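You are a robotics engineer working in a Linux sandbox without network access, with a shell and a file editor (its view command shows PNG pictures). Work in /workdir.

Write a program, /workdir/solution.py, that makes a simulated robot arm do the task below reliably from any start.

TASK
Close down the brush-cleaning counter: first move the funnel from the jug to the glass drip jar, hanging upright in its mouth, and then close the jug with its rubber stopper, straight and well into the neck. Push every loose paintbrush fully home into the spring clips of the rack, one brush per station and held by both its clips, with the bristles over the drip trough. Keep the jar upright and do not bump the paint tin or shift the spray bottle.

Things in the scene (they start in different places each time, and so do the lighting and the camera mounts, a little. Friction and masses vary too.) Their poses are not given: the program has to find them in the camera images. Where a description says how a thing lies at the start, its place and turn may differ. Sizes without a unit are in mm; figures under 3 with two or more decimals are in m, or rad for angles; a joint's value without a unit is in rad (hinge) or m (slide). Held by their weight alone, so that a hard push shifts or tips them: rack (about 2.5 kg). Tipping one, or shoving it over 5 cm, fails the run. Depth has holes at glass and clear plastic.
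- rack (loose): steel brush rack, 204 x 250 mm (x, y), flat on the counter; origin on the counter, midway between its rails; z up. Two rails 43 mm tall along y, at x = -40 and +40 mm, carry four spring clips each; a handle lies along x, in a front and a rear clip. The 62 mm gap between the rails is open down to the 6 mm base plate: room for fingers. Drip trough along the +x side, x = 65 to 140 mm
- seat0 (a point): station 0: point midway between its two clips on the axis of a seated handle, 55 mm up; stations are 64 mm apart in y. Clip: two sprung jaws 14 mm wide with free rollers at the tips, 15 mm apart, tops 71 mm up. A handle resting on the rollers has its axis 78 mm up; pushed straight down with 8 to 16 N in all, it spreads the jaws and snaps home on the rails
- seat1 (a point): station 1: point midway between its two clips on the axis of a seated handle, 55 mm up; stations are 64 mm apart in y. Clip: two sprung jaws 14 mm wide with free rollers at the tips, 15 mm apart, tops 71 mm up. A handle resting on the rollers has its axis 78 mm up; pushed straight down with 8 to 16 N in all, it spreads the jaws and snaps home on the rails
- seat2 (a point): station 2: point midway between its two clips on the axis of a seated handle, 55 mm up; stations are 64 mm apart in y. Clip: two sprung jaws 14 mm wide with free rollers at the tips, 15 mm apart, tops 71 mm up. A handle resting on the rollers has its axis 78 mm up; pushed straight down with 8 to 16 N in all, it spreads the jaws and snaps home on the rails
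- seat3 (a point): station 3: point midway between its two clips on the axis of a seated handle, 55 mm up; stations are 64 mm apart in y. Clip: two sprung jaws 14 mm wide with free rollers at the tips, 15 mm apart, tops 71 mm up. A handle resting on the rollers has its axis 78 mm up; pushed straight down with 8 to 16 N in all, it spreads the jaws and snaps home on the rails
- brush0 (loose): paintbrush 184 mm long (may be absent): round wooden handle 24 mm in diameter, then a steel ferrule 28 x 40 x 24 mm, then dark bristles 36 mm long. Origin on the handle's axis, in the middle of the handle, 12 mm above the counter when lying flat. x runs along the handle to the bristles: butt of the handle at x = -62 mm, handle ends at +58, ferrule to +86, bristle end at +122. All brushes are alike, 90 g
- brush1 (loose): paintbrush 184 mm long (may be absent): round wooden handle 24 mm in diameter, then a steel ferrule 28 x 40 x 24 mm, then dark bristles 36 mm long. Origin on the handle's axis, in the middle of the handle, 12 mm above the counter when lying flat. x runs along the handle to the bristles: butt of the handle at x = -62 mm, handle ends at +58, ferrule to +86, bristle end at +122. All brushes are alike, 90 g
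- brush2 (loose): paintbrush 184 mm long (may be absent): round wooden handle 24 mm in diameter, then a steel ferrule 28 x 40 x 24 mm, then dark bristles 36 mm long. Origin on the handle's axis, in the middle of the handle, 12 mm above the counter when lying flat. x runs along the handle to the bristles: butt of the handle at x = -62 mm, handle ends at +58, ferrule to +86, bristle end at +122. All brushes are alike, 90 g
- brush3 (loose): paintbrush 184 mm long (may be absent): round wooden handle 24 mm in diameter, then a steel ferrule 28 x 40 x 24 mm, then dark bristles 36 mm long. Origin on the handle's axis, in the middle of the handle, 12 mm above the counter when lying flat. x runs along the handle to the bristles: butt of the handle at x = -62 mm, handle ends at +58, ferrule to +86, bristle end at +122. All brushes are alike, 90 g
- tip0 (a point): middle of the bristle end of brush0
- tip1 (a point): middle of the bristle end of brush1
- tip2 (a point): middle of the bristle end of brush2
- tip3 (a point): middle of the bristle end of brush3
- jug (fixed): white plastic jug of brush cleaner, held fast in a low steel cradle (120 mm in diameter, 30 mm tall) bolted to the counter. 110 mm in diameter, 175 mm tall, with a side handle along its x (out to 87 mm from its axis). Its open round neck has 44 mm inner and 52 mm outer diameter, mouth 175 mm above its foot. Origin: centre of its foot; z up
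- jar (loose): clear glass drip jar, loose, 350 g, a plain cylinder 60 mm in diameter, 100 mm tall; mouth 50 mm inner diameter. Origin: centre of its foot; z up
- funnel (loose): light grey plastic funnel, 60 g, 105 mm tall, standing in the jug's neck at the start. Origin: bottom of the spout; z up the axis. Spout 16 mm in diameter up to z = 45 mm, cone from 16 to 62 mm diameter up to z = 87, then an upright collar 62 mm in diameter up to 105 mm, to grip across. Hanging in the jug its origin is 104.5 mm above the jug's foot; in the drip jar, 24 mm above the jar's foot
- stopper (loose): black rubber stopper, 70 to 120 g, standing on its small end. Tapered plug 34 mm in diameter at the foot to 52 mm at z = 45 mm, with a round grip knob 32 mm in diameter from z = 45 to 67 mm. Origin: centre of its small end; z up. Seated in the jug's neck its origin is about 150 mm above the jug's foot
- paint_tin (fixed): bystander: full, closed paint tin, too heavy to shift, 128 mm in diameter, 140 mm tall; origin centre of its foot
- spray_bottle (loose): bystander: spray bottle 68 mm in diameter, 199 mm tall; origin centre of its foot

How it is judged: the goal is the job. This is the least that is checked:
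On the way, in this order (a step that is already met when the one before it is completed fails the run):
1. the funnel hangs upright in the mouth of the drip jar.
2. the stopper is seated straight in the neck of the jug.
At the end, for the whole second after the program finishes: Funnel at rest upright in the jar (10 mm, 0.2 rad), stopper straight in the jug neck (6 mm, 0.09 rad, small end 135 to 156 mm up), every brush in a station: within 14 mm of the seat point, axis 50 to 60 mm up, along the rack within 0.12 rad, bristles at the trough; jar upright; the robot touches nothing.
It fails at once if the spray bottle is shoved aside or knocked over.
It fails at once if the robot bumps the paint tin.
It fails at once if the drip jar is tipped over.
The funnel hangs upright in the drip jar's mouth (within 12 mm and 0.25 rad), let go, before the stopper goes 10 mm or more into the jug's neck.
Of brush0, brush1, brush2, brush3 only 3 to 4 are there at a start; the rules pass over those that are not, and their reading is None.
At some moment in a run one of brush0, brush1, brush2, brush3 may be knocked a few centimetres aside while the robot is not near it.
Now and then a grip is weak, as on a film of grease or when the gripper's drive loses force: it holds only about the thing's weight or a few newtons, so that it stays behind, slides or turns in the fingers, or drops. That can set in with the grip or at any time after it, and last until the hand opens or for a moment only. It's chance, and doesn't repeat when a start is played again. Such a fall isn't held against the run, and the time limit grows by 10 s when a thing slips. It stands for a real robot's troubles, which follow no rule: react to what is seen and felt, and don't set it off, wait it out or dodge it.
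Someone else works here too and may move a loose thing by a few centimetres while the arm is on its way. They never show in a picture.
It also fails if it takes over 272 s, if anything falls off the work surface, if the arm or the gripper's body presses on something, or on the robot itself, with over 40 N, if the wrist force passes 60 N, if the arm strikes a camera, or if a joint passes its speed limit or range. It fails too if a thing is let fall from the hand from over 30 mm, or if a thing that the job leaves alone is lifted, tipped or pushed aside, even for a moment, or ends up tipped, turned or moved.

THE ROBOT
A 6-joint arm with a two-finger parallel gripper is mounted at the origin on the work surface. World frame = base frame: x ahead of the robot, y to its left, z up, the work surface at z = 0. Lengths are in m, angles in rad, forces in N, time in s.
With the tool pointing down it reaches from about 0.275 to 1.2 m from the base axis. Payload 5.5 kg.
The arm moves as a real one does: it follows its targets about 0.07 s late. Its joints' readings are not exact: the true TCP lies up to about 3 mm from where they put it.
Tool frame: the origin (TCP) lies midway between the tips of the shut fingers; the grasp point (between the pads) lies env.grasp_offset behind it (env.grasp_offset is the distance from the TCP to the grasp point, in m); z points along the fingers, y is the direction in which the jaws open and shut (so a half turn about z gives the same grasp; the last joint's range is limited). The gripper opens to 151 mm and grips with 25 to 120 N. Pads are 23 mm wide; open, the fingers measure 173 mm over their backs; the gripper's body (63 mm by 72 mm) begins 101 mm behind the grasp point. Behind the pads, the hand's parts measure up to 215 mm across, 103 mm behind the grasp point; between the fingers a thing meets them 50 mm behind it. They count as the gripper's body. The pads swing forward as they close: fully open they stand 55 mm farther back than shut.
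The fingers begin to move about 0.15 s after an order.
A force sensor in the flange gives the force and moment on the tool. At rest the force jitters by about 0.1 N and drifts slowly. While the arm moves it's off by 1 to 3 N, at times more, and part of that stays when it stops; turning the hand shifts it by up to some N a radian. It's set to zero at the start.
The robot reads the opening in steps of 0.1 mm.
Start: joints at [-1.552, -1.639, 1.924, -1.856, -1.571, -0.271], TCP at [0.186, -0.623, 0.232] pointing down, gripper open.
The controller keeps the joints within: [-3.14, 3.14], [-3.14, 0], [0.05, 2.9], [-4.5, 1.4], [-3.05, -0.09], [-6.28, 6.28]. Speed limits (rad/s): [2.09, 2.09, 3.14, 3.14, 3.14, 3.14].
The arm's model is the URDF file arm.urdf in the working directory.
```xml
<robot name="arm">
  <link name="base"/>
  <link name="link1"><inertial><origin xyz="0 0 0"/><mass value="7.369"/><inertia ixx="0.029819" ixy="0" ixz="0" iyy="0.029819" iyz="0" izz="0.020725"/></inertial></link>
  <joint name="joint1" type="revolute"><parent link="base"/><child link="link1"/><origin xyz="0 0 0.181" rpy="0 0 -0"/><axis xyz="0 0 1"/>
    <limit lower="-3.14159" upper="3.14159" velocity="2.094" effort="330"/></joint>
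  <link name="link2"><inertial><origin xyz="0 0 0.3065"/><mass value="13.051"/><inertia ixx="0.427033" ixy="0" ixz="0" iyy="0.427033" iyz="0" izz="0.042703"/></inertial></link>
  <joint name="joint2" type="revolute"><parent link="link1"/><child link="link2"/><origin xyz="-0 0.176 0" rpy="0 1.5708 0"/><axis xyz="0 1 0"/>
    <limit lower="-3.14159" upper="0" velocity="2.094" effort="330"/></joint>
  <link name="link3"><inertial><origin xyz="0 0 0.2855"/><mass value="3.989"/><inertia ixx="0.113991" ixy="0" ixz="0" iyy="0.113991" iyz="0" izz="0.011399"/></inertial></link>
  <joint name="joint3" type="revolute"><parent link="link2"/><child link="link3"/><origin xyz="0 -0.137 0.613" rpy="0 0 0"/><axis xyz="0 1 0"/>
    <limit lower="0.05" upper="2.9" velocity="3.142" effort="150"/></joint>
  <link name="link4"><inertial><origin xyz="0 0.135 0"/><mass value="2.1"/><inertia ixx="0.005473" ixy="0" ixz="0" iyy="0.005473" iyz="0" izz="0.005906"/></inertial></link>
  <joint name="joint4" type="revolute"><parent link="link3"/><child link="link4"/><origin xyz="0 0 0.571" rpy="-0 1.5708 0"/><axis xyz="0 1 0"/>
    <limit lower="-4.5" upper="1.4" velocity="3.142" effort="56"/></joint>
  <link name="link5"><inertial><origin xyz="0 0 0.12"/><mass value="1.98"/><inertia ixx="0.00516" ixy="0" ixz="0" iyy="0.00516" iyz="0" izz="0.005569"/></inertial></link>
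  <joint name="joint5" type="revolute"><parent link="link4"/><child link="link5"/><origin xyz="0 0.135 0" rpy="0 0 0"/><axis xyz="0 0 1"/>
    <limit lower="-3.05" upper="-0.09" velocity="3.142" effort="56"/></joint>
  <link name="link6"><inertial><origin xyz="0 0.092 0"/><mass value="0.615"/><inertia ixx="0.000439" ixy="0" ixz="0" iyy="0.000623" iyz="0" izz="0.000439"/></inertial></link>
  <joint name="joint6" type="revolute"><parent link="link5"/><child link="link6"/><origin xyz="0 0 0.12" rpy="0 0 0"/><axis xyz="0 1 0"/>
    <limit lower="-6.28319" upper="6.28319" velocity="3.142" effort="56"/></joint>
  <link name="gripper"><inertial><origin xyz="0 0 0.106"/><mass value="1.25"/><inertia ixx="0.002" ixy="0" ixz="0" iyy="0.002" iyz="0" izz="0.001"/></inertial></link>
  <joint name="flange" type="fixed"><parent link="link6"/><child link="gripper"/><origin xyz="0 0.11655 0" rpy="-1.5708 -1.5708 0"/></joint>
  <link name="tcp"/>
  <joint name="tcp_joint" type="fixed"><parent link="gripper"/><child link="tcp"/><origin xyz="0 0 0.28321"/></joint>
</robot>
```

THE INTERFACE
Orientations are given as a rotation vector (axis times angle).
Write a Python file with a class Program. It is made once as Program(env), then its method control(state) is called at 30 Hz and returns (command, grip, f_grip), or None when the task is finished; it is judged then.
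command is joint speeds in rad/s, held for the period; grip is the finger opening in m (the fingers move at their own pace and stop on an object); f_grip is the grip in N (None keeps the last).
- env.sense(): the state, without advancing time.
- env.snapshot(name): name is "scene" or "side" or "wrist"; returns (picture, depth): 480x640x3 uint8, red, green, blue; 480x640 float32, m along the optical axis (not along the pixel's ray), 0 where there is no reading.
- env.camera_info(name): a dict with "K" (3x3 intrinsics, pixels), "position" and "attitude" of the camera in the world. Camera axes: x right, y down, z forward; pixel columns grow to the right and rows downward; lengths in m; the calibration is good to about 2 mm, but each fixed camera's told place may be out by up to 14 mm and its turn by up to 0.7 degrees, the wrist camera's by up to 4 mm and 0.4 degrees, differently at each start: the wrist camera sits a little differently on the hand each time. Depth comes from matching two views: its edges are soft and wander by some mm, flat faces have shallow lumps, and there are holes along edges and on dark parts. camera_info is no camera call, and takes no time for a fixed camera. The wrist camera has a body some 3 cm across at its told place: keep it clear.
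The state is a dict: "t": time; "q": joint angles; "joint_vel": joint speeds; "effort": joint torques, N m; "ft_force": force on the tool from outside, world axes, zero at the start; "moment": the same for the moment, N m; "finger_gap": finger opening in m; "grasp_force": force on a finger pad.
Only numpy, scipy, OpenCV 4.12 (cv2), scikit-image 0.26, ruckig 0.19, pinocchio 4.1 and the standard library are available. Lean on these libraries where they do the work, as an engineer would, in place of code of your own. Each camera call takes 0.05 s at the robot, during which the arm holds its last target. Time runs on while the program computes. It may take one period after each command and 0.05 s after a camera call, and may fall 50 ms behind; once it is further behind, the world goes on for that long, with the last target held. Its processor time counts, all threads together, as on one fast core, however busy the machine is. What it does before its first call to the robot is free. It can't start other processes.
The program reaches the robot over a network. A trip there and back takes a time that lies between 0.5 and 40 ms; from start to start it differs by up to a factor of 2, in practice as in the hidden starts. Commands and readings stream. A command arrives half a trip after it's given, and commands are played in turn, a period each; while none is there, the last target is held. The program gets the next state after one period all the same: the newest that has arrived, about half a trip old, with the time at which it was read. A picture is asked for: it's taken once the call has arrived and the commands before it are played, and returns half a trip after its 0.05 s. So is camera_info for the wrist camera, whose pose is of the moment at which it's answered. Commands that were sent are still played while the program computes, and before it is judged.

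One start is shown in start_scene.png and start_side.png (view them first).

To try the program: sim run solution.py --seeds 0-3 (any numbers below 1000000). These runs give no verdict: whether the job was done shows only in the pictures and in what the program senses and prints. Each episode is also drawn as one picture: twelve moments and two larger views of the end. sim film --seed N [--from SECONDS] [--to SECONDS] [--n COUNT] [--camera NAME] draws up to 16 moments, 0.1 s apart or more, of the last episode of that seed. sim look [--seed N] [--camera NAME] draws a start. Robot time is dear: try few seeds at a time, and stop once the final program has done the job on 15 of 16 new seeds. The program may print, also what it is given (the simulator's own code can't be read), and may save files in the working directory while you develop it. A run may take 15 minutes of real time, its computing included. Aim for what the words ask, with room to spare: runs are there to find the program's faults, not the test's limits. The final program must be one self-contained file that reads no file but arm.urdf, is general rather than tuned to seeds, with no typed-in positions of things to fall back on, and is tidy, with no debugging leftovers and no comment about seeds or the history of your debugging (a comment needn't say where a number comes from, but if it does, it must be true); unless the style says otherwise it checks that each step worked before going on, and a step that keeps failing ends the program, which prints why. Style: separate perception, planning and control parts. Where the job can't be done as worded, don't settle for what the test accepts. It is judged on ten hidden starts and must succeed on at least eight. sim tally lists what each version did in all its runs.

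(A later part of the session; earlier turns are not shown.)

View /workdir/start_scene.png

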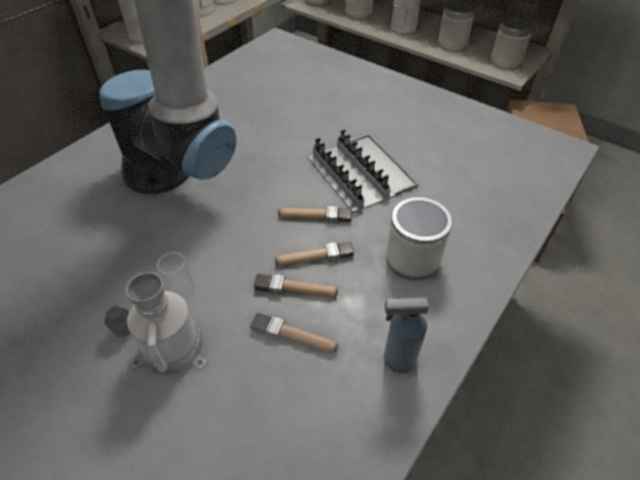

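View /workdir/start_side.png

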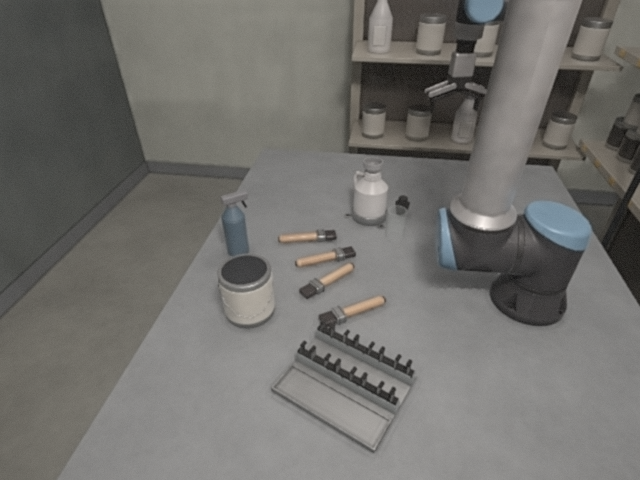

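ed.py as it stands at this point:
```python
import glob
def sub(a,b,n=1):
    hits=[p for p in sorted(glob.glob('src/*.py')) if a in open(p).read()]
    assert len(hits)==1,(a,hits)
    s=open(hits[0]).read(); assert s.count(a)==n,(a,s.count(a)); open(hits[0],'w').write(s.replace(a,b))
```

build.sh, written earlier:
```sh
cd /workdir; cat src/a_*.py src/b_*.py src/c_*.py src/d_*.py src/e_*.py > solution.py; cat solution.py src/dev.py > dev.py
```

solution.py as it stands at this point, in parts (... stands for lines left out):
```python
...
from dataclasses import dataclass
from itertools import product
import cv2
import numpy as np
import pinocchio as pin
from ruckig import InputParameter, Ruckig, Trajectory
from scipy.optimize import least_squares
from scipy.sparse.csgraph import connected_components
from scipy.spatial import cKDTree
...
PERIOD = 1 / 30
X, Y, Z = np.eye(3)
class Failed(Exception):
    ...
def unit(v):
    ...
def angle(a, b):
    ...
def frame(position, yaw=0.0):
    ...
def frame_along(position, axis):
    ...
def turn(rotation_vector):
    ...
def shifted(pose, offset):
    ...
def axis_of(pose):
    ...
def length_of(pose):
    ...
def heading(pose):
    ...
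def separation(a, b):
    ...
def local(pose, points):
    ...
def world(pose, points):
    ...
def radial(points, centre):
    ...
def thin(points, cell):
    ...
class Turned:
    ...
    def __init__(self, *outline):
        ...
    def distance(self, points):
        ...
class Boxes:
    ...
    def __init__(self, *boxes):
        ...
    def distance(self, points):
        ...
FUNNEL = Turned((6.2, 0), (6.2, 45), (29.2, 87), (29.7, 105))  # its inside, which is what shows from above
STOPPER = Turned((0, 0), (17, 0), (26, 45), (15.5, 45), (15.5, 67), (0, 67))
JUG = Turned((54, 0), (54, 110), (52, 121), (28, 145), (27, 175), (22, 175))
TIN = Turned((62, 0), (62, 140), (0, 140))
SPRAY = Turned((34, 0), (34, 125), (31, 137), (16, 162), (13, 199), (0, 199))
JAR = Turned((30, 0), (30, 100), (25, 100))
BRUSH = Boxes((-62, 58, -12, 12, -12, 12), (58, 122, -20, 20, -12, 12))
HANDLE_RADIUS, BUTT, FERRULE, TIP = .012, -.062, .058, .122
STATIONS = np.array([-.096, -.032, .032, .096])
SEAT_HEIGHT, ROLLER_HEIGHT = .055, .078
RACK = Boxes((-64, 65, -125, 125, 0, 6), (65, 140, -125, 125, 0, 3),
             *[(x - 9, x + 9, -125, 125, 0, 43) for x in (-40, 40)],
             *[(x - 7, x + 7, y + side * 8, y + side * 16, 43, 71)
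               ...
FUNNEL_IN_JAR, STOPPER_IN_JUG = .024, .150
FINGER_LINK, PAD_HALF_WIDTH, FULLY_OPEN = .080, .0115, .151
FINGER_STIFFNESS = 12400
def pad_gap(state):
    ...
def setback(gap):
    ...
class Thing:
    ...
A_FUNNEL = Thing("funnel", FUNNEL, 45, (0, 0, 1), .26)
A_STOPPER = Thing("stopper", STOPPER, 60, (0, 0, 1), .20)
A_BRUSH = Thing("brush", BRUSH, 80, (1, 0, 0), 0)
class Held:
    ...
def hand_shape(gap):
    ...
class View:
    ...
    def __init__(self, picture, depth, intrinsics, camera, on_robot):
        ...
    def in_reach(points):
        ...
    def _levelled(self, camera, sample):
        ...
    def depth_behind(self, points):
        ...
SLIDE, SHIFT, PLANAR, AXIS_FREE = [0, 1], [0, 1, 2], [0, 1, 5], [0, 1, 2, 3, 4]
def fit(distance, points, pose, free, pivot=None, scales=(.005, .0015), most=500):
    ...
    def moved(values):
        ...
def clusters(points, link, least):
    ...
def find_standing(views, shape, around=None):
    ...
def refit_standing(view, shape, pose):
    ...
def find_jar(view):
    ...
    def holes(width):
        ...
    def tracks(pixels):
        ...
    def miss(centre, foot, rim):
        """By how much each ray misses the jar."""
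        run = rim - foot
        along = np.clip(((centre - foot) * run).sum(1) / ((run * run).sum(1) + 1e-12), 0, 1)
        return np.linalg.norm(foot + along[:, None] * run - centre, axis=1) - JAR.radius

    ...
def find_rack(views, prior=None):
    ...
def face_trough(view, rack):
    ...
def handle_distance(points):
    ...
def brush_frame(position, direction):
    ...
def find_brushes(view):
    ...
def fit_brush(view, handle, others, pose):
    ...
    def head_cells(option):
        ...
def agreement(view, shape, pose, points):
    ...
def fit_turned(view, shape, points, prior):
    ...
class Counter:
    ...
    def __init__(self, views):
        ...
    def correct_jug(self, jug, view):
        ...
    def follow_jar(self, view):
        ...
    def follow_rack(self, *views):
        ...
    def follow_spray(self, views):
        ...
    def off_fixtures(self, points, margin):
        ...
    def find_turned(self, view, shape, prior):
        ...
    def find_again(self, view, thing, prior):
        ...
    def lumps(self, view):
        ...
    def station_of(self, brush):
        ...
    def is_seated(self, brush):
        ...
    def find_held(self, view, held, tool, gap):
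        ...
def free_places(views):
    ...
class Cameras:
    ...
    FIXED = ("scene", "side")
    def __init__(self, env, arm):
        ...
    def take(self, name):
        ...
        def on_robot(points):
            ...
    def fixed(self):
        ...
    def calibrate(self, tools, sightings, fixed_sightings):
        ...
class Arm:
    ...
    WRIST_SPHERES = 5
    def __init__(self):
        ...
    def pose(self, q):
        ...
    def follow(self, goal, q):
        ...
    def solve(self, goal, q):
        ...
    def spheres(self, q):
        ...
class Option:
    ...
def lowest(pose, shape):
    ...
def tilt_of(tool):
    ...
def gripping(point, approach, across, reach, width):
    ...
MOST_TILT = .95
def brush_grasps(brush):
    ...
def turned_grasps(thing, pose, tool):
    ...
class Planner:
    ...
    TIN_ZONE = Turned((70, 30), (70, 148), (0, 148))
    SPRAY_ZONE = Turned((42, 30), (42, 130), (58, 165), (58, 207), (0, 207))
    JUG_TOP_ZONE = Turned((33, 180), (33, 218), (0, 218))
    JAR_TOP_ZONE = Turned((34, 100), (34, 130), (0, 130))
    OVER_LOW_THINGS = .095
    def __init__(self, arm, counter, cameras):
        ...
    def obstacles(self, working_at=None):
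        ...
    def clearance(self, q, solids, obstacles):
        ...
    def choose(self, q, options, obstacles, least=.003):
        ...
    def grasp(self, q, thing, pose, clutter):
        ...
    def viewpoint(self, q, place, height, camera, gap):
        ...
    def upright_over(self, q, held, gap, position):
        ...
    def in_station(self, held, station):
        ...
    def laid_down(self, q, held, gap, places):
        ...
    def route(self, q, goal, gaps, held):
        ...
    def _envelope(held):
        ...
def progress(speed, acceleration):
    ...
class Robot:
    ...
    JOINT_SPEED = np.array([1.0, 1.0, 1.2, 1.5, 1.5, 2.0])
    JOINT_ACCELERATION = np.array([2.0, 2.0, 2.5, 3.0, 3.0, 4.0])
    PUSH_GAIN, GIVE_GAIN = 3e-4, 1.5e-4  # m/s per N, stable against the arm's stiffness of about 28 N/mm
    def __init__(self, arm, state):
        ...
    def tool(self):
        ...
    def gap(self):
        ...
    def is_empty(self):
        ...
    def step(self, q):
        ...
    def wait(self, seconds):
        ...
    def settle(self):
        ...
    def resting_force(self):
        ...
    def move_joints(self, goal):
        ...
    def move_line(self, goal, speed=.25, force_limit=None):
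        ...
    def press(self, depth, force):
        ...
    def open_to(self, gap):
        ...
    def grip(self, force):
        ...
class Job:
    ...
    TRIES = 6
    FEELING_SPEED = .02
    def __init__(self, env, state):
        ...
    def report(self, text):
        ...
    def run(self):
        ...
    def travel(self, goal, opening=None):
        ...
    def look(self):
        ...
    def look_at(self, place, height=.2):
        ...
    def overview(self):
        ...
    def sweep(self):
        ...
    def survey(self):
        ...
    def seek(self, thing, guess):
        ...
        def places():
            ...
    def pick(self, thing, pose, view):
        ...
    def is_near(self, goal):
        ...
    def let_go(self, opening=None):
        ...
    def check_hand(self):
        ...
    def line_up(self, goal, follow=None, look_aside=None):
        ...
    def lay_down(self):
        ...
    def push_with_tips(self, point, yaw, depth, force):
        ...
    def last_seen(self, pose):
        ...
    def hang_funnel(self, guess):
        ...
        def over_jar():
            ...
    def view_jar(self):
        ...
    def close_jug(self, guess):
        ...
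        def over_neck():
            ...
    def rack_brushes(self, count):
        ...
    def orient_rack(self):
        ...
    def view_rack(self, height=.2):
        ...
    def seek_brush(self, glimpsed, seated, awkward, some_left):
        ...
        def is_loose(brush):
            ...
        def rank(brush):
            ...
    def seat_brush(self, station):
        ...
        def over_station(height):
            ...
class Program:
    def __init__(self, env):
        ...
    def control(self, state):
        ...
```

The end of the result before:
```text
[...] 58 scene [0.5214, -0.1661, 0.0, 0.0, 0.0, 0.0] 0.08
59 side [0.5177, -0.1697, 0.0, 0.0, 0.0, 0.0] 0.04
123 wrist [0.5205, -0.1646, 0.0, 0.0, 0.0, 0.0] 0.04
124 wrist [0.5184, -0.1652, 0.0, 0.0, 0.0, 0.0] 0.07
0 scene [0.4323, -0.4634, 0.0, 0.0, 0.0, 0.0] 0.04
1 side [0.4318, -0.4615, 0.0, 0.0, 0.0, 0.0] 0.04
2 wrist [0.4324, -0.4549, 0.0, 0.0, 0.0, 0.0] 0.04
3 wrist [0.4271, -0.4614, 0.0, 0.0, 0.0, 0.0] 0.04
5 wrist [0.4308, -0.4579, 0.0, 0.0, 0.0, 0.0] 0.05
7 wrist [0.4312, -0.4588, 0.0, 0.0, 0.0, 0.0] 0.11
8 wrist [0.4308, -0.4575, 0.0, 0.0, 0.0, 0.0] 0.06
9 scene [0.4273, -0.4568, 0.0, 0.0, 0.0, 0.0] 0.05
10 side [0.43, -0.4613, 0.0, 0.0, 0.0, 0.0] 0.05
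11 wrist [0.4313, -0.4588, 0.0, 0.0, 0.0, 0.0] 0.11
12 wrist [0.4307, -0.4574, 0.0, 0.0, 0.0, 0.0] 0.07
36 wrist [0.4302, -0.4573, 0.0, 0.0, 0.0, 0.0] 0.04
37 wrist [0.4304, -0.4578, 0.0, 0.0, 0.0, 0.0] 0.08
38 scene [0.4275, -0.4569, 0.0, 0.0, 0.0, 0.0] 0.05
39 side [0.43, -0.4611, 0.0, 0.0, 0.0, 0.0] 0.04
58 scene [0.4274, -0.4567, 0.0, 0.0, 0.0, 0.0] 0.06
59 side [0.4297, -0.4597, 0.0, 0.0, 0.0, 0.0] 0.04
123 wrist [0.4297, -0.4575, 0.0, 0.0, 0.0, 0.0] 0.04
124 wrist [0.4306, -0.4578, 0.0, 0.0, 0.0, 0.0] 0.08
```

```bash
cd /workdir; python - <<'E'
from ed import sub
sub('''"""By how much each ray misses the jar."""''','''"""By how much each ray misses the jar's outline; a hole's edge pixels lie about 1 mm inside it."""''')
sub("- centre, axis=1) - JAR.radius","- centre, axis=1) - (JAR.radius - .001)")
E
sh build.sh; time sim run dev.py --seeds 2-3; cat $(ls -t data/*/ev.txt | head -1) | cut -c1-200
```

```text
seed 2: ran (156.92 s, 7.81 s of it while the program computed)
  peaks (forces smoothed over 0.04 s; joint_speed as a share of its limit): {'wrist_N': 24.5, 'joint_speed': 0.63}; upsets: ['jar was moved 19 mm at 17.7 s', 'brush3 knocked at 53.3 s']
  printed:
      23.3 s  the funnel hangs in the jar
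      44.9 s  the stopper is seated in the jug
      48.9 s  brushes seated in stations []
      72.7 s  brushes seated in stations [0]
      96.4 s  brushes seated in stations [0, 1]
     121.6 s  brushes seated in stations [0, 1, 2]
     151.1 s  brushes seated in stations [0, 1, 2, 3]
     152.9 s  the funnel hangs in the jar
     155.1 s  the stopper is seated in the jug
     155.1 s  the counter is closed down
    log 24612184
    49 pictures
seed 3: ran (145.08 s, 9.18 s of it while the program computed)
  peaks (forces smoothed over 0.04 s; joint_speed as a share of its limit): {'wrist_N': 24.1, 'joint_speed': 0.63}; upsets: ['jar was moved 25 mm at 16.1 s', 'brush2 knocked at 33.3 s']
  printed:
      25.2 s  the funnel hangs in the jar
      46.6 s  the stopper is seated in the jug
      50.8 s  brushes seated in stations []
      75.9 s  brushes seated in stations [0]
     101.0 s  brushes seated in stations [0, 1]
     127.9 s  brushes seated in stations [0, 1, 2]
     129.0 s  there is no room to grip the brush
     130.0 s  brushes seated in stations [0, 1, 2]
     132.2 s  there is no room to grip the brush
     133.2 s  brushes seated in stations [0, 1, 2]
     140.9 s  the funnel hangs in the jar
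     143.2 s  the stopper is seated in the jug
     143.2 s  the counter is closed down
    log 24556415
    58 pictures
seed 2 drawn, picture: /workdir/pics/film_12_2.png
seed 3 drawn, picture: /workdir/pics/film_12_3.png
2 run
   0.0 #1 find_jar [0.5176, -0.1669, 0.0, 0.0, 0.0, 0.0]
   0.0 #1 find_rack [0.4433, 0.3036, 0.0, 1.0801, 0.0, 0.0]
   0.0 #1 find_brushes [[0.6006, 0.0181, 0.0099, 1.5606, 0.0155, 0.0155], [0.5282, 0.0088, 0.0104, 1.586, -0.0193, 0.0193], [0.3823, -0.2081, 0.0116, -0.2834, 0.0395, 0.0395], [0.4381, -0.0183, 0.011,
   0.0 #1 find_brushes [[0.4532, -0.0103, 0.0106, -1.8954, -0.0193, 0.0193], [0.3895, -0.1969, 0.0078, -0.2938, -0.0076, 0.0076], [0.611, 0.0262, 0.0092, 1.4667, 0.0329, 0.0329], [0.5421, 0.0127, 0.01
   5.3 #3 calibrate ([0.5318, -0.4194, 0.0, 0.0, 0.0, 0.0], array([ 0.0968, -0.0148, -0.2236]))
   6.5 #5 find_brushes []
   6.5 #5 fit_turned (np.float64(0.94), [0.5321, -0.4208, 0.1051, 0.0, 0.0034, 0.0165])
   6.5 #5 grasp (np.float64(0.0), [0.5319, -0.4194, 0.1809, 1.8606, 0.0, 3.1416], 0.088)
   8.2 #6 find_brushes []
   8.2 #6 fit_turned (np.float64(0.97), [0.5312, -0.42, 0.1047, -0.0001, -0.0101, 0.0127])
   8.2 #6 grasp (np.float64(0.0), [0.532, -0.4193, 0.1805, 1.8606, 0.0, 3.1416], 0.088)
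  11.5 #6 grip 0.0640308905177856 46.821042420541445
  16.6 #7 find_held ([0.0, -0.0005, 0.0765, 1.8607, 0.0101, 3.1289], 'prior', [-0.0004, -0.001, 0.0757, 1.8607, 0.0101, 3.1289])
  16.6 #7 find_jar [0.5193, -0.1653, 0.0, 0.0, 0.0, 0.0]
  23.3 #8 find_brushes [[0.3805, -0.2062, 0.0118, -0.2777, 0.0008, 0.0008], [0.58, -0.0244, 0.0122, 0.243, 0.0257, 0.0257]]
  23.3 #8 fit_turned (np.float64(0.97), [0.5307, -0.1664, 0.0245, -0.0006, 0.0502, 0.0534])
  23.3 #8 ** the funnel hangs in the jar
  24.9 #9 find_brushes []
  24.9 #9 fit_turned (np.float64(0.85), [0.3576, -0.4437, -0.0002, 0.0, -0.0068, 0.0164])
  24.9 #9 grasp (np.float64(0.0), [0.3579, -0.4444, 0.0462, 1.8606, 0.0, 3.1416], 0.057999999999999996)
  27.0 #10 find_brushes []
  27.0 #10 fit_turned (np.float64(0.9), [0.3564, -0.4436, -0.0003, -0.0, -0.0022, 0.0068])
  27.0 #10 grasp (np.float64(0.0), [0.3565, -0.4439, 0.046, 1.8606, 0.0, 3.1416], 0.057999999999999996)
  30.3 #10 grip 0.033039156109117694 59.73273575305939
  35.6 #11 find_held ([0.0013, 0.0008, 0.0475, 1.8607, 0.0022, 3.1347], 'prior', [0.0003, -0.0, 0.0464, 1.8607, 0.0022, 3.1347])
  42.1 #11 press True [ -0.0601   0.8116 -17.9497] z 0.1915509871512049 dt 3.3
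  44.9 #12 find_brushes []
  44.9 #12 fit_turned (np.float64(0.85), [0.5325, -0.4197, 0.1466, 0.0, -0.0071, 0.0084])
  44.9 #12 ** the stopper is seated in the jug
  47.4 #13 find_rack [0.4321, 0.2965, 0.0, 1.08, 0.0, 0.0]
  48.9 #14 find_rack [0.4319, 0.2966, 0.0, 1.0813, 0.0, 0.0]
  48.9 #14 find_brushes [[0.5757, 0.0543, 0.0112, -0.1759, 0.002, 0.002]]
  48.9 #14 ** brushes seated in stations []
  48.9 #16 find_brushes [[0.6026, 0.0192, 0.0109, 1.5224, 0.0362, 0.0362], [0.4413, -0.017, 0.0112, -1.8968, 0.0082, 0.0082], [0.5294, 0.0101, 0.0105, 1.558, -0.0368, 0.0368], [0.3831, -0.206, 0.0117,
  48.9 #16 find_brushes [[0.4395, -0.0211, 0.0102, -1.9368, -0.0114, 0.0114], [0.5278, 0.0032, 0.0113, 1.6113, -0.0306, 0.0306], [0.5953, 0.0217, 0.0132, 1.4836, -0.0257, 0.0257]]
  50.6 #17 find_brushes [[0.4408, -0.0198, 0.0116, -1.8984, 0.0039, 0.0039], [0.6, 0.0217, 0.0118, 1.539, 0.0067, 0.0067], [0.5275, 0.0123, 0.0118, 1.6021, 0.0054, 0.0054], [0.3504, -0.1982, 0.0113, 2
  50.6 #17 grasp (0.0, [0.6003, 0.0297, 0.0031, 1.539, 0.0, 3.1416], 0.048)
  53.0 #18 find_brushes [[0.4408, -0.0205, 0.0116, -1.8928, 0.0067, 0.0067], [0.6002, 0.0218, 0.0118, 1.5248, 0.0037, 0.0037], [0.3691, -0.2033, 0.0127, 2.867, -0.0571, 0.0571], [0.5281, 0.012, 0.0118
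  53.0 #18 grasp (0.0, [0.6006, 0.0297, 0.0031, 1.5248, 0.0, 3.1416], 0.048)
  56.6 #18 grip 0.024584165385580833 82.61085078120232
  61.1 #19 find_brushes [[0.5163, 0.2513, 0.209, 1.0708, -0.0064, 0.0064]]
  61.1 #19 find_held ([-0.0083, -0.0, -0.0077, 0.0, 0.0028, 3.1388], 'prior', [-0.008, -0.0, -0.0087, -0.0, -0.0037, 3.1379])
  61.1 #19 find_rack [0.432, 0.2968, 0.0, 1.0816, 0.0, 0.0]
  62.7 #20 find_brushes [[0.5165, 0.2517, 0.1049, 1.0766, 0.0001, 0.0001]]
  62.7 #20 find_held ([-0.0084, -0.0, -0.0076, 0.0, 0.0027, 3.1389], 'prior', [-0.0083, -0.0, -0.0077, 0.0, 0.0028, 3.1388])
  62.7 #20 find_rack [0.433, 0.2967, 0.0, 1.0814, 0.0, 0.0]
  69.6 #20 press True [ -0.8869   0.0776 -28.9876] z 0.04540626403686532 dt 4.9
  72.7 #21 find_rack [0.4327, 0.2965, 0.0, 1.0836, 0.0, 0.0]
  72.7 #21 find_brushes [[0.517, 0.2518, 0.0547, 1.0926, 0.0022, 0.0022], [0.4793, 0.0314, 0.0114, -2.8, -0.0318, 0.0318], [0.5282, 0.012, 0.0123, 1.5913, 0.0009, 0.0009]]
  72.7 #21 ** brushes seated in stations [0]
  72.7 #23 find_brushes [[0.5288, 0.0108, 0.0107, 1.5612, -0.0129, 0.0129], [0.4421, -0.0177, 0.0104, -1.899, 0.0009, 0.0009], [0.3557, -0.1723, 0.0119, -0.1783, 0.0481, 0.0481], [0.5148, 0.2455, 0.05
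  72.7 #23 find_brushes [[0.5142, 0.254, 0.0536, 1.0844, 0.0124, 0.0124], [0.4377, -0.0221, 0.0103, -1.9263, 0.0278, 0.0278], [0.5254, 0.007, 0.0108, 1.6541, -0.0596, 0.0597], [0.28, -0.1602, 0.0027, 
  73.9 #24 find_brushes [[0.5174, 0.2518, 0.0547, 1.0829, 0.0022, 0.0022], [0.527, 0.0106, 0.0115, 1.6167, 0.0072, 0.0072], [0.4395, -0.023, 0.0133, -1.891, 0.0505, 0.0505]]
  73.9 #24 grasp (0.0, [0.5266, 0.0186, 0.0031, 1.6167, 0.0, 3.1416], 0.048)
  76.5 #25 find_brushes [[0.5282, 0.0119, 0.0119, 1.6053, 0.0036, 0.0036], [0.3522, -0.1744, 0.0117, -0.2062, 0.0011, 0.0011], [0.4409, -0.0207, 0.0116, -1.8994, 0.0033, 0.0033]]
  76.5 #25 grasp (0.0, [0.5279, 0.0199, 0.0031, 1.6053, 0.0, 3.1416], 0.048)
  80.0 #25 grip 0.02456762329409584 82.4057288467884
  84.6 #26 find_brushes [[0.5173, 0.2515, 0.0547, 1.0826, -0.0005, 0.0005], [0.4605, 0.2813, 0.2085, 1.0785, -0.0067, 0.0067]]
  84.6 #26 find_held ([-0.0084, -0.0, -0.0073, 0.0, 0.0031, 3.1385], 'prior', [-0.008, 0.0, -0.0088, 0.0, -0.0036, 3.138])
  84.6 #26 find_rack [0.4324, 0.2968, 0.0, 1.0861, 0.0, 0.0]
  86.2 #27 find_brushes [[0.4605, 0.2822, 0.1051, 1.0788, 0.0009, 0.0009], [0.5172, 0.2519, 0.0546, 1.0786, 0.0047, 0.0047]]
  86.2 #27 find_held ([-0.0083, -0.0, -0.0074, 0.0, 0.0021, 3.1395], 'prior', [-0.0084, -0.0, -0.0073, 0.0, 0.0031, 3.1385])
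  86.2 #27 find_rack [0.4334, 0.2966, 0.0, 1.0862, 0.0, 0.0]
  93.3 #27 press True [ -0.7597  -0.043  -28.9218] z 0.04569534418702653 dt 5.0
  96.4 #28 find_rack [0.4333, 0.2968, 0.0, 1.0851, 0.0, 0.0]
  96.4 #28 find_brushes [[0.4614, 0.2818, 0.0548, 1.0944, 0.0006, 0.0006], [0.5183, 0.2518, 0.0547, 1.0874, 0.0016, 0.0016]]
  96.4 #28 ** brushes seated in stations [0, 1]
  96.4 #30 find_brushes [[0.4413, -0.018, 0.0093, -1.8591, 0.0042, 0.0042], [0.3515, -0.1724, 0.011, -0.2136, 0.0336, 0.0336], [0.516, 0.2463, 0.0553, 1.0595, 0.0046, 0.0046], [0.4601, 0.276, 0.0538, 
  96.4 #30 find_brushes [[0.5163, 0.2542, 0.0549, 1.0878, -0.0045, 0.0045], [0.4591, 0.2836, 0.0542, 1.0964, -0.0009, 0.0009], [0.437, -0.022, 0.0119, -1.9057, 0.0058, 0.0058], [0.2873, -0.1598, 0.000
  97.7 #31 find_brushes [[0.5177, 0.2517, 0.0547, 1.0925, 0.0044, 0.0044], [0.4609, 0.2815, 0.0547, 1.0828, -0.0003, 0.0003]]
  98.6 #32 find_brushes [[0.5181, 0.2519, 0.0547, 1.0782, 0.0052, 0.0052], [0.4612, 0.2818, 0.0547, 1.0755, 0.0012, 0.0012], [0.4402, -0.0221, 0.012, -1.883, 0.0248, 0.0248]]
  98.6 #32 grasp (0.0, [0.4377, -0.0297, 0.0031, 1.2586, 0.0, 3.1416], 0.048)
 101.2 #33 find_brushes [[0.4412, -0.0209, 0.0117, -1.8945, 0.0039, 0.0039]]
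 101.2 #33 grasp (0.0, [0.4387, -0.0285, 0.0031, 1.2471, 0.0, 3.1416], 0.048)
 104.6 #33 grip 0.024459027643692108 82.33634278178215
 109.8 #34 find_brushes [[0.5182, 0.2531, 0.0547, 1.0942, 0.0036, 0.0036], [0.4621, 0.2828, 0.0547, 1.0897, 0.0083, 0.0083], [0.4064, 0.3157, 0.2083, 1.0803, 0.002, 0.002]]
 109.8 #34 find_held ([0.0038, 0.0, -0.0069, -3.1416, -0.0059, 3.1357], 'prior', [0.008, 0.0, -0.0086, -3.1416, -0.0039, 3.1377])
 109.8 #34 find_rack [0.434, 0.2992, 0.0, 1.0826, 0.0, 0.0]
 111.4 #35 find_brushes [[0.5186, 0.253, 0.0548, 1.0916, 0.0052, 0.0052], [0.4608, 0.2804, 0.0546, 1.0895, 0.002, 0.002], [0.405, 0.3146, 0.105, 1.0759, 0.0036, 0.0036]]
 111.4 #35 find_held ([0.0038, 0.0, -0.0069, -3.1416, -0.0095, 3.1321], 'prior', [0.0038, 0.0, -0.0069, -3.1416, -0.0059, 3.1357])
 111.4 #35 find_rack [0.4345, 0.2992, 0.0, 1.0861, 0.0, 0.0]
 118.5 #35 press True [ -0.3492  -0.3195 -28.9709] z 0.04607829875382152 dt 5.0
 121.6 #36 find_rack [0.4345, 0.2997, 0.0, 1.082, 0.0, 0.0]
 121.6 #36 find_brushes [[0.4623, 0.2833, 0.0548, 1.093, 0.0033, 0.0033], [0.5183, 0.2528, 0.0547, 1.0871, 0.0011, 0.0011], [0.4054, 0.3124, 0.0547, 1.0869, 0.0033, 0.0033]]
 121.6 #36 ** brushes seated in stations [0, 1, 2]
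 121.6 #38 find_brushes [[0.3559, -0.1728, 0.012, -0.223, 0.0531, 0.0531], [0.5175, 0.2472, 0.0544, 1.0469, -0.0022, 0.0022], [0.4045, 0.3035, 0.0528, 1.1441, -0.01, 0.01], [0.46, 0.2751, 0.052, 1.096
 121.6 #38 find_brushes [[0.4012, 0.3093, 0.0541, 1.0787, 0.0399, 0.0399], [0.4587, 0.2814, 0.0547, 1.0878, 0.0063, 0.0063], [0.5161, 0.2543, 0.0543, 1.0794, 0.0107, 0.0107], [0.3568, -0.1738, 0.0082,
 122.7 #39 find_brushes [[0.5185, 0.2528, 0.0547, 1.0853, 0.0001, 0.0001], [0.4621, 0.2834, 0.0547, 1.0929, 0.0026, 0.0026], [0.4051, 0.3119, 0.0548, 1.0919, 0.0002, 0.0002]]
 123.7 #40 find_brushes [[0.4049, 0.3126, 0.0546, 1.0816, 0.0013, 0.0013], [0.518, 0.2528, 0.0547, 1.085, -0.0, 0.0], [0.4615, 0.283, 0.0548, 1.0704, 0.0027, 0.0027]]
 124.7 #41 find_brushes [[0.4053, 0.3119, 0.0547, 1.0883, 0.0059, 0.0059], [0.5186, 0.2524, 0.0548, 1.0913, 0.0061, 0.0061], [0.462, 0.2827, 0.0549, 1.0854, 0.0071, 0.0071]]
 126.8 #42 find_brushes [[0.3519, -0.1726, 0.0118, -0.2081, 0.0053, 0.0053]]
 126.8 #42 grasp (0.0, [0.3597, -0.1742, 0.0031, 2.9335, 0.0, 3.1416], 0.048)
 129.4 #43 find_brushes [[0.3535, -0.1732, 0.0116, -0.2106, 0.0082, 0.0082]]
 129.4 #43 grasp (0.0, [0.3613, -0.1749, 0.0031, 2.931, 0.0, 3.1416], 0.048)
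 132.8 #43 grip 0.02444832357480449 82.20361232757568
 139.3 #44 find_brushes [[0.4052, 0.3113, 0.0548, 1.0853, 0.0074, 0.0074], [0.5186, 0.2524, 0.0549, 1.097, 0.0031, 0.0031], [0.4619, 0.2825, 0.0547, 1.091, 0.0042, 0.0042], [0.3497, 0.3467, 0.2079, 1.
 139.3 #44 find_held ([0.0063, 0.0, -0.0065, -3.1416, -0.0037, 3.1379], 'prior', [0.008, 0.0, -0.0085, 3.1416, -0.0082, 3.1334])
 139.3 #44 find_rack [0.4342, 0.2995, 0.0, 1.0839, 0.0, 0.0]
 140.9 #45 find_brushes [[0.4622, 0.2826, 0.0547, 1.0853, 0.0037, 0.0037], [0.5185, 0.2526, 0.0547, 1.0916, 0.0045, 0.0045], [0.4044, 0.3093, 0.0546, 1.0872, 0.003, 0.003], [0.3485, 0.3444, 0.1053, 1.
 140.9 #45 find_held ([0.0067, 0.0, -0.0068, -3.1416, -0.0053, 3.1363], 'prior', [0.0063, 0.0, -0.0065, -3.1416, -0.0037, 3.1379])
 140.9 #45 find_rack [0.4344, 0.2995, 0.0, 1.0836, 0.0, 0.0]
 148.0 #45 press True [ -0.1188  -0.2217 -29.1578] z 0.04602420634381055 dt 4.9
 151.1 #46 find_rack [0.4344, 0.2999, 0.0, 1.0805, 0.0, 0.0]
 151.1 #46 find_brushes [[0.4621, 0.2835, 0.0549, 1.0809, 0.0052, 0.0052], [0.4057, 0.3132, 0.0547, 1.0774, 0.0051, 0.0051], [0.3493, 0.3443, 0.0545, 1.0824, 0.0034, 0.0034], [0.5183, 0.2527, 0.0547, 
 151.1 #46 ** brushes seated in stations [0, 1, 2, 3]
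 152.9 #47 find_brushes [[0.4091, 0.2794, 0.055, 3.1262, 0.0086, 0.0086]]
 152.9 #47 fit_turned (np.float64(0.94), [0.5298, -0.1633, 0.0245, -0.0003, 0.0423, 0.0645])
 152.9 #47 ** the funnel hangs in the jar
 155.1 #48 find_brushes []
 155.1 #48 fit_turned (np.float64(0.84), [0.5315, -0.418, 0.1466, 0.0, -0.0062, 0.0062])
 155.1 #48 ** the stopper is seated in the jug
 155.1 #48 ** the counter is closed down

real	7m56.656s
user	0m0.025s
sys	0m0.004s
```

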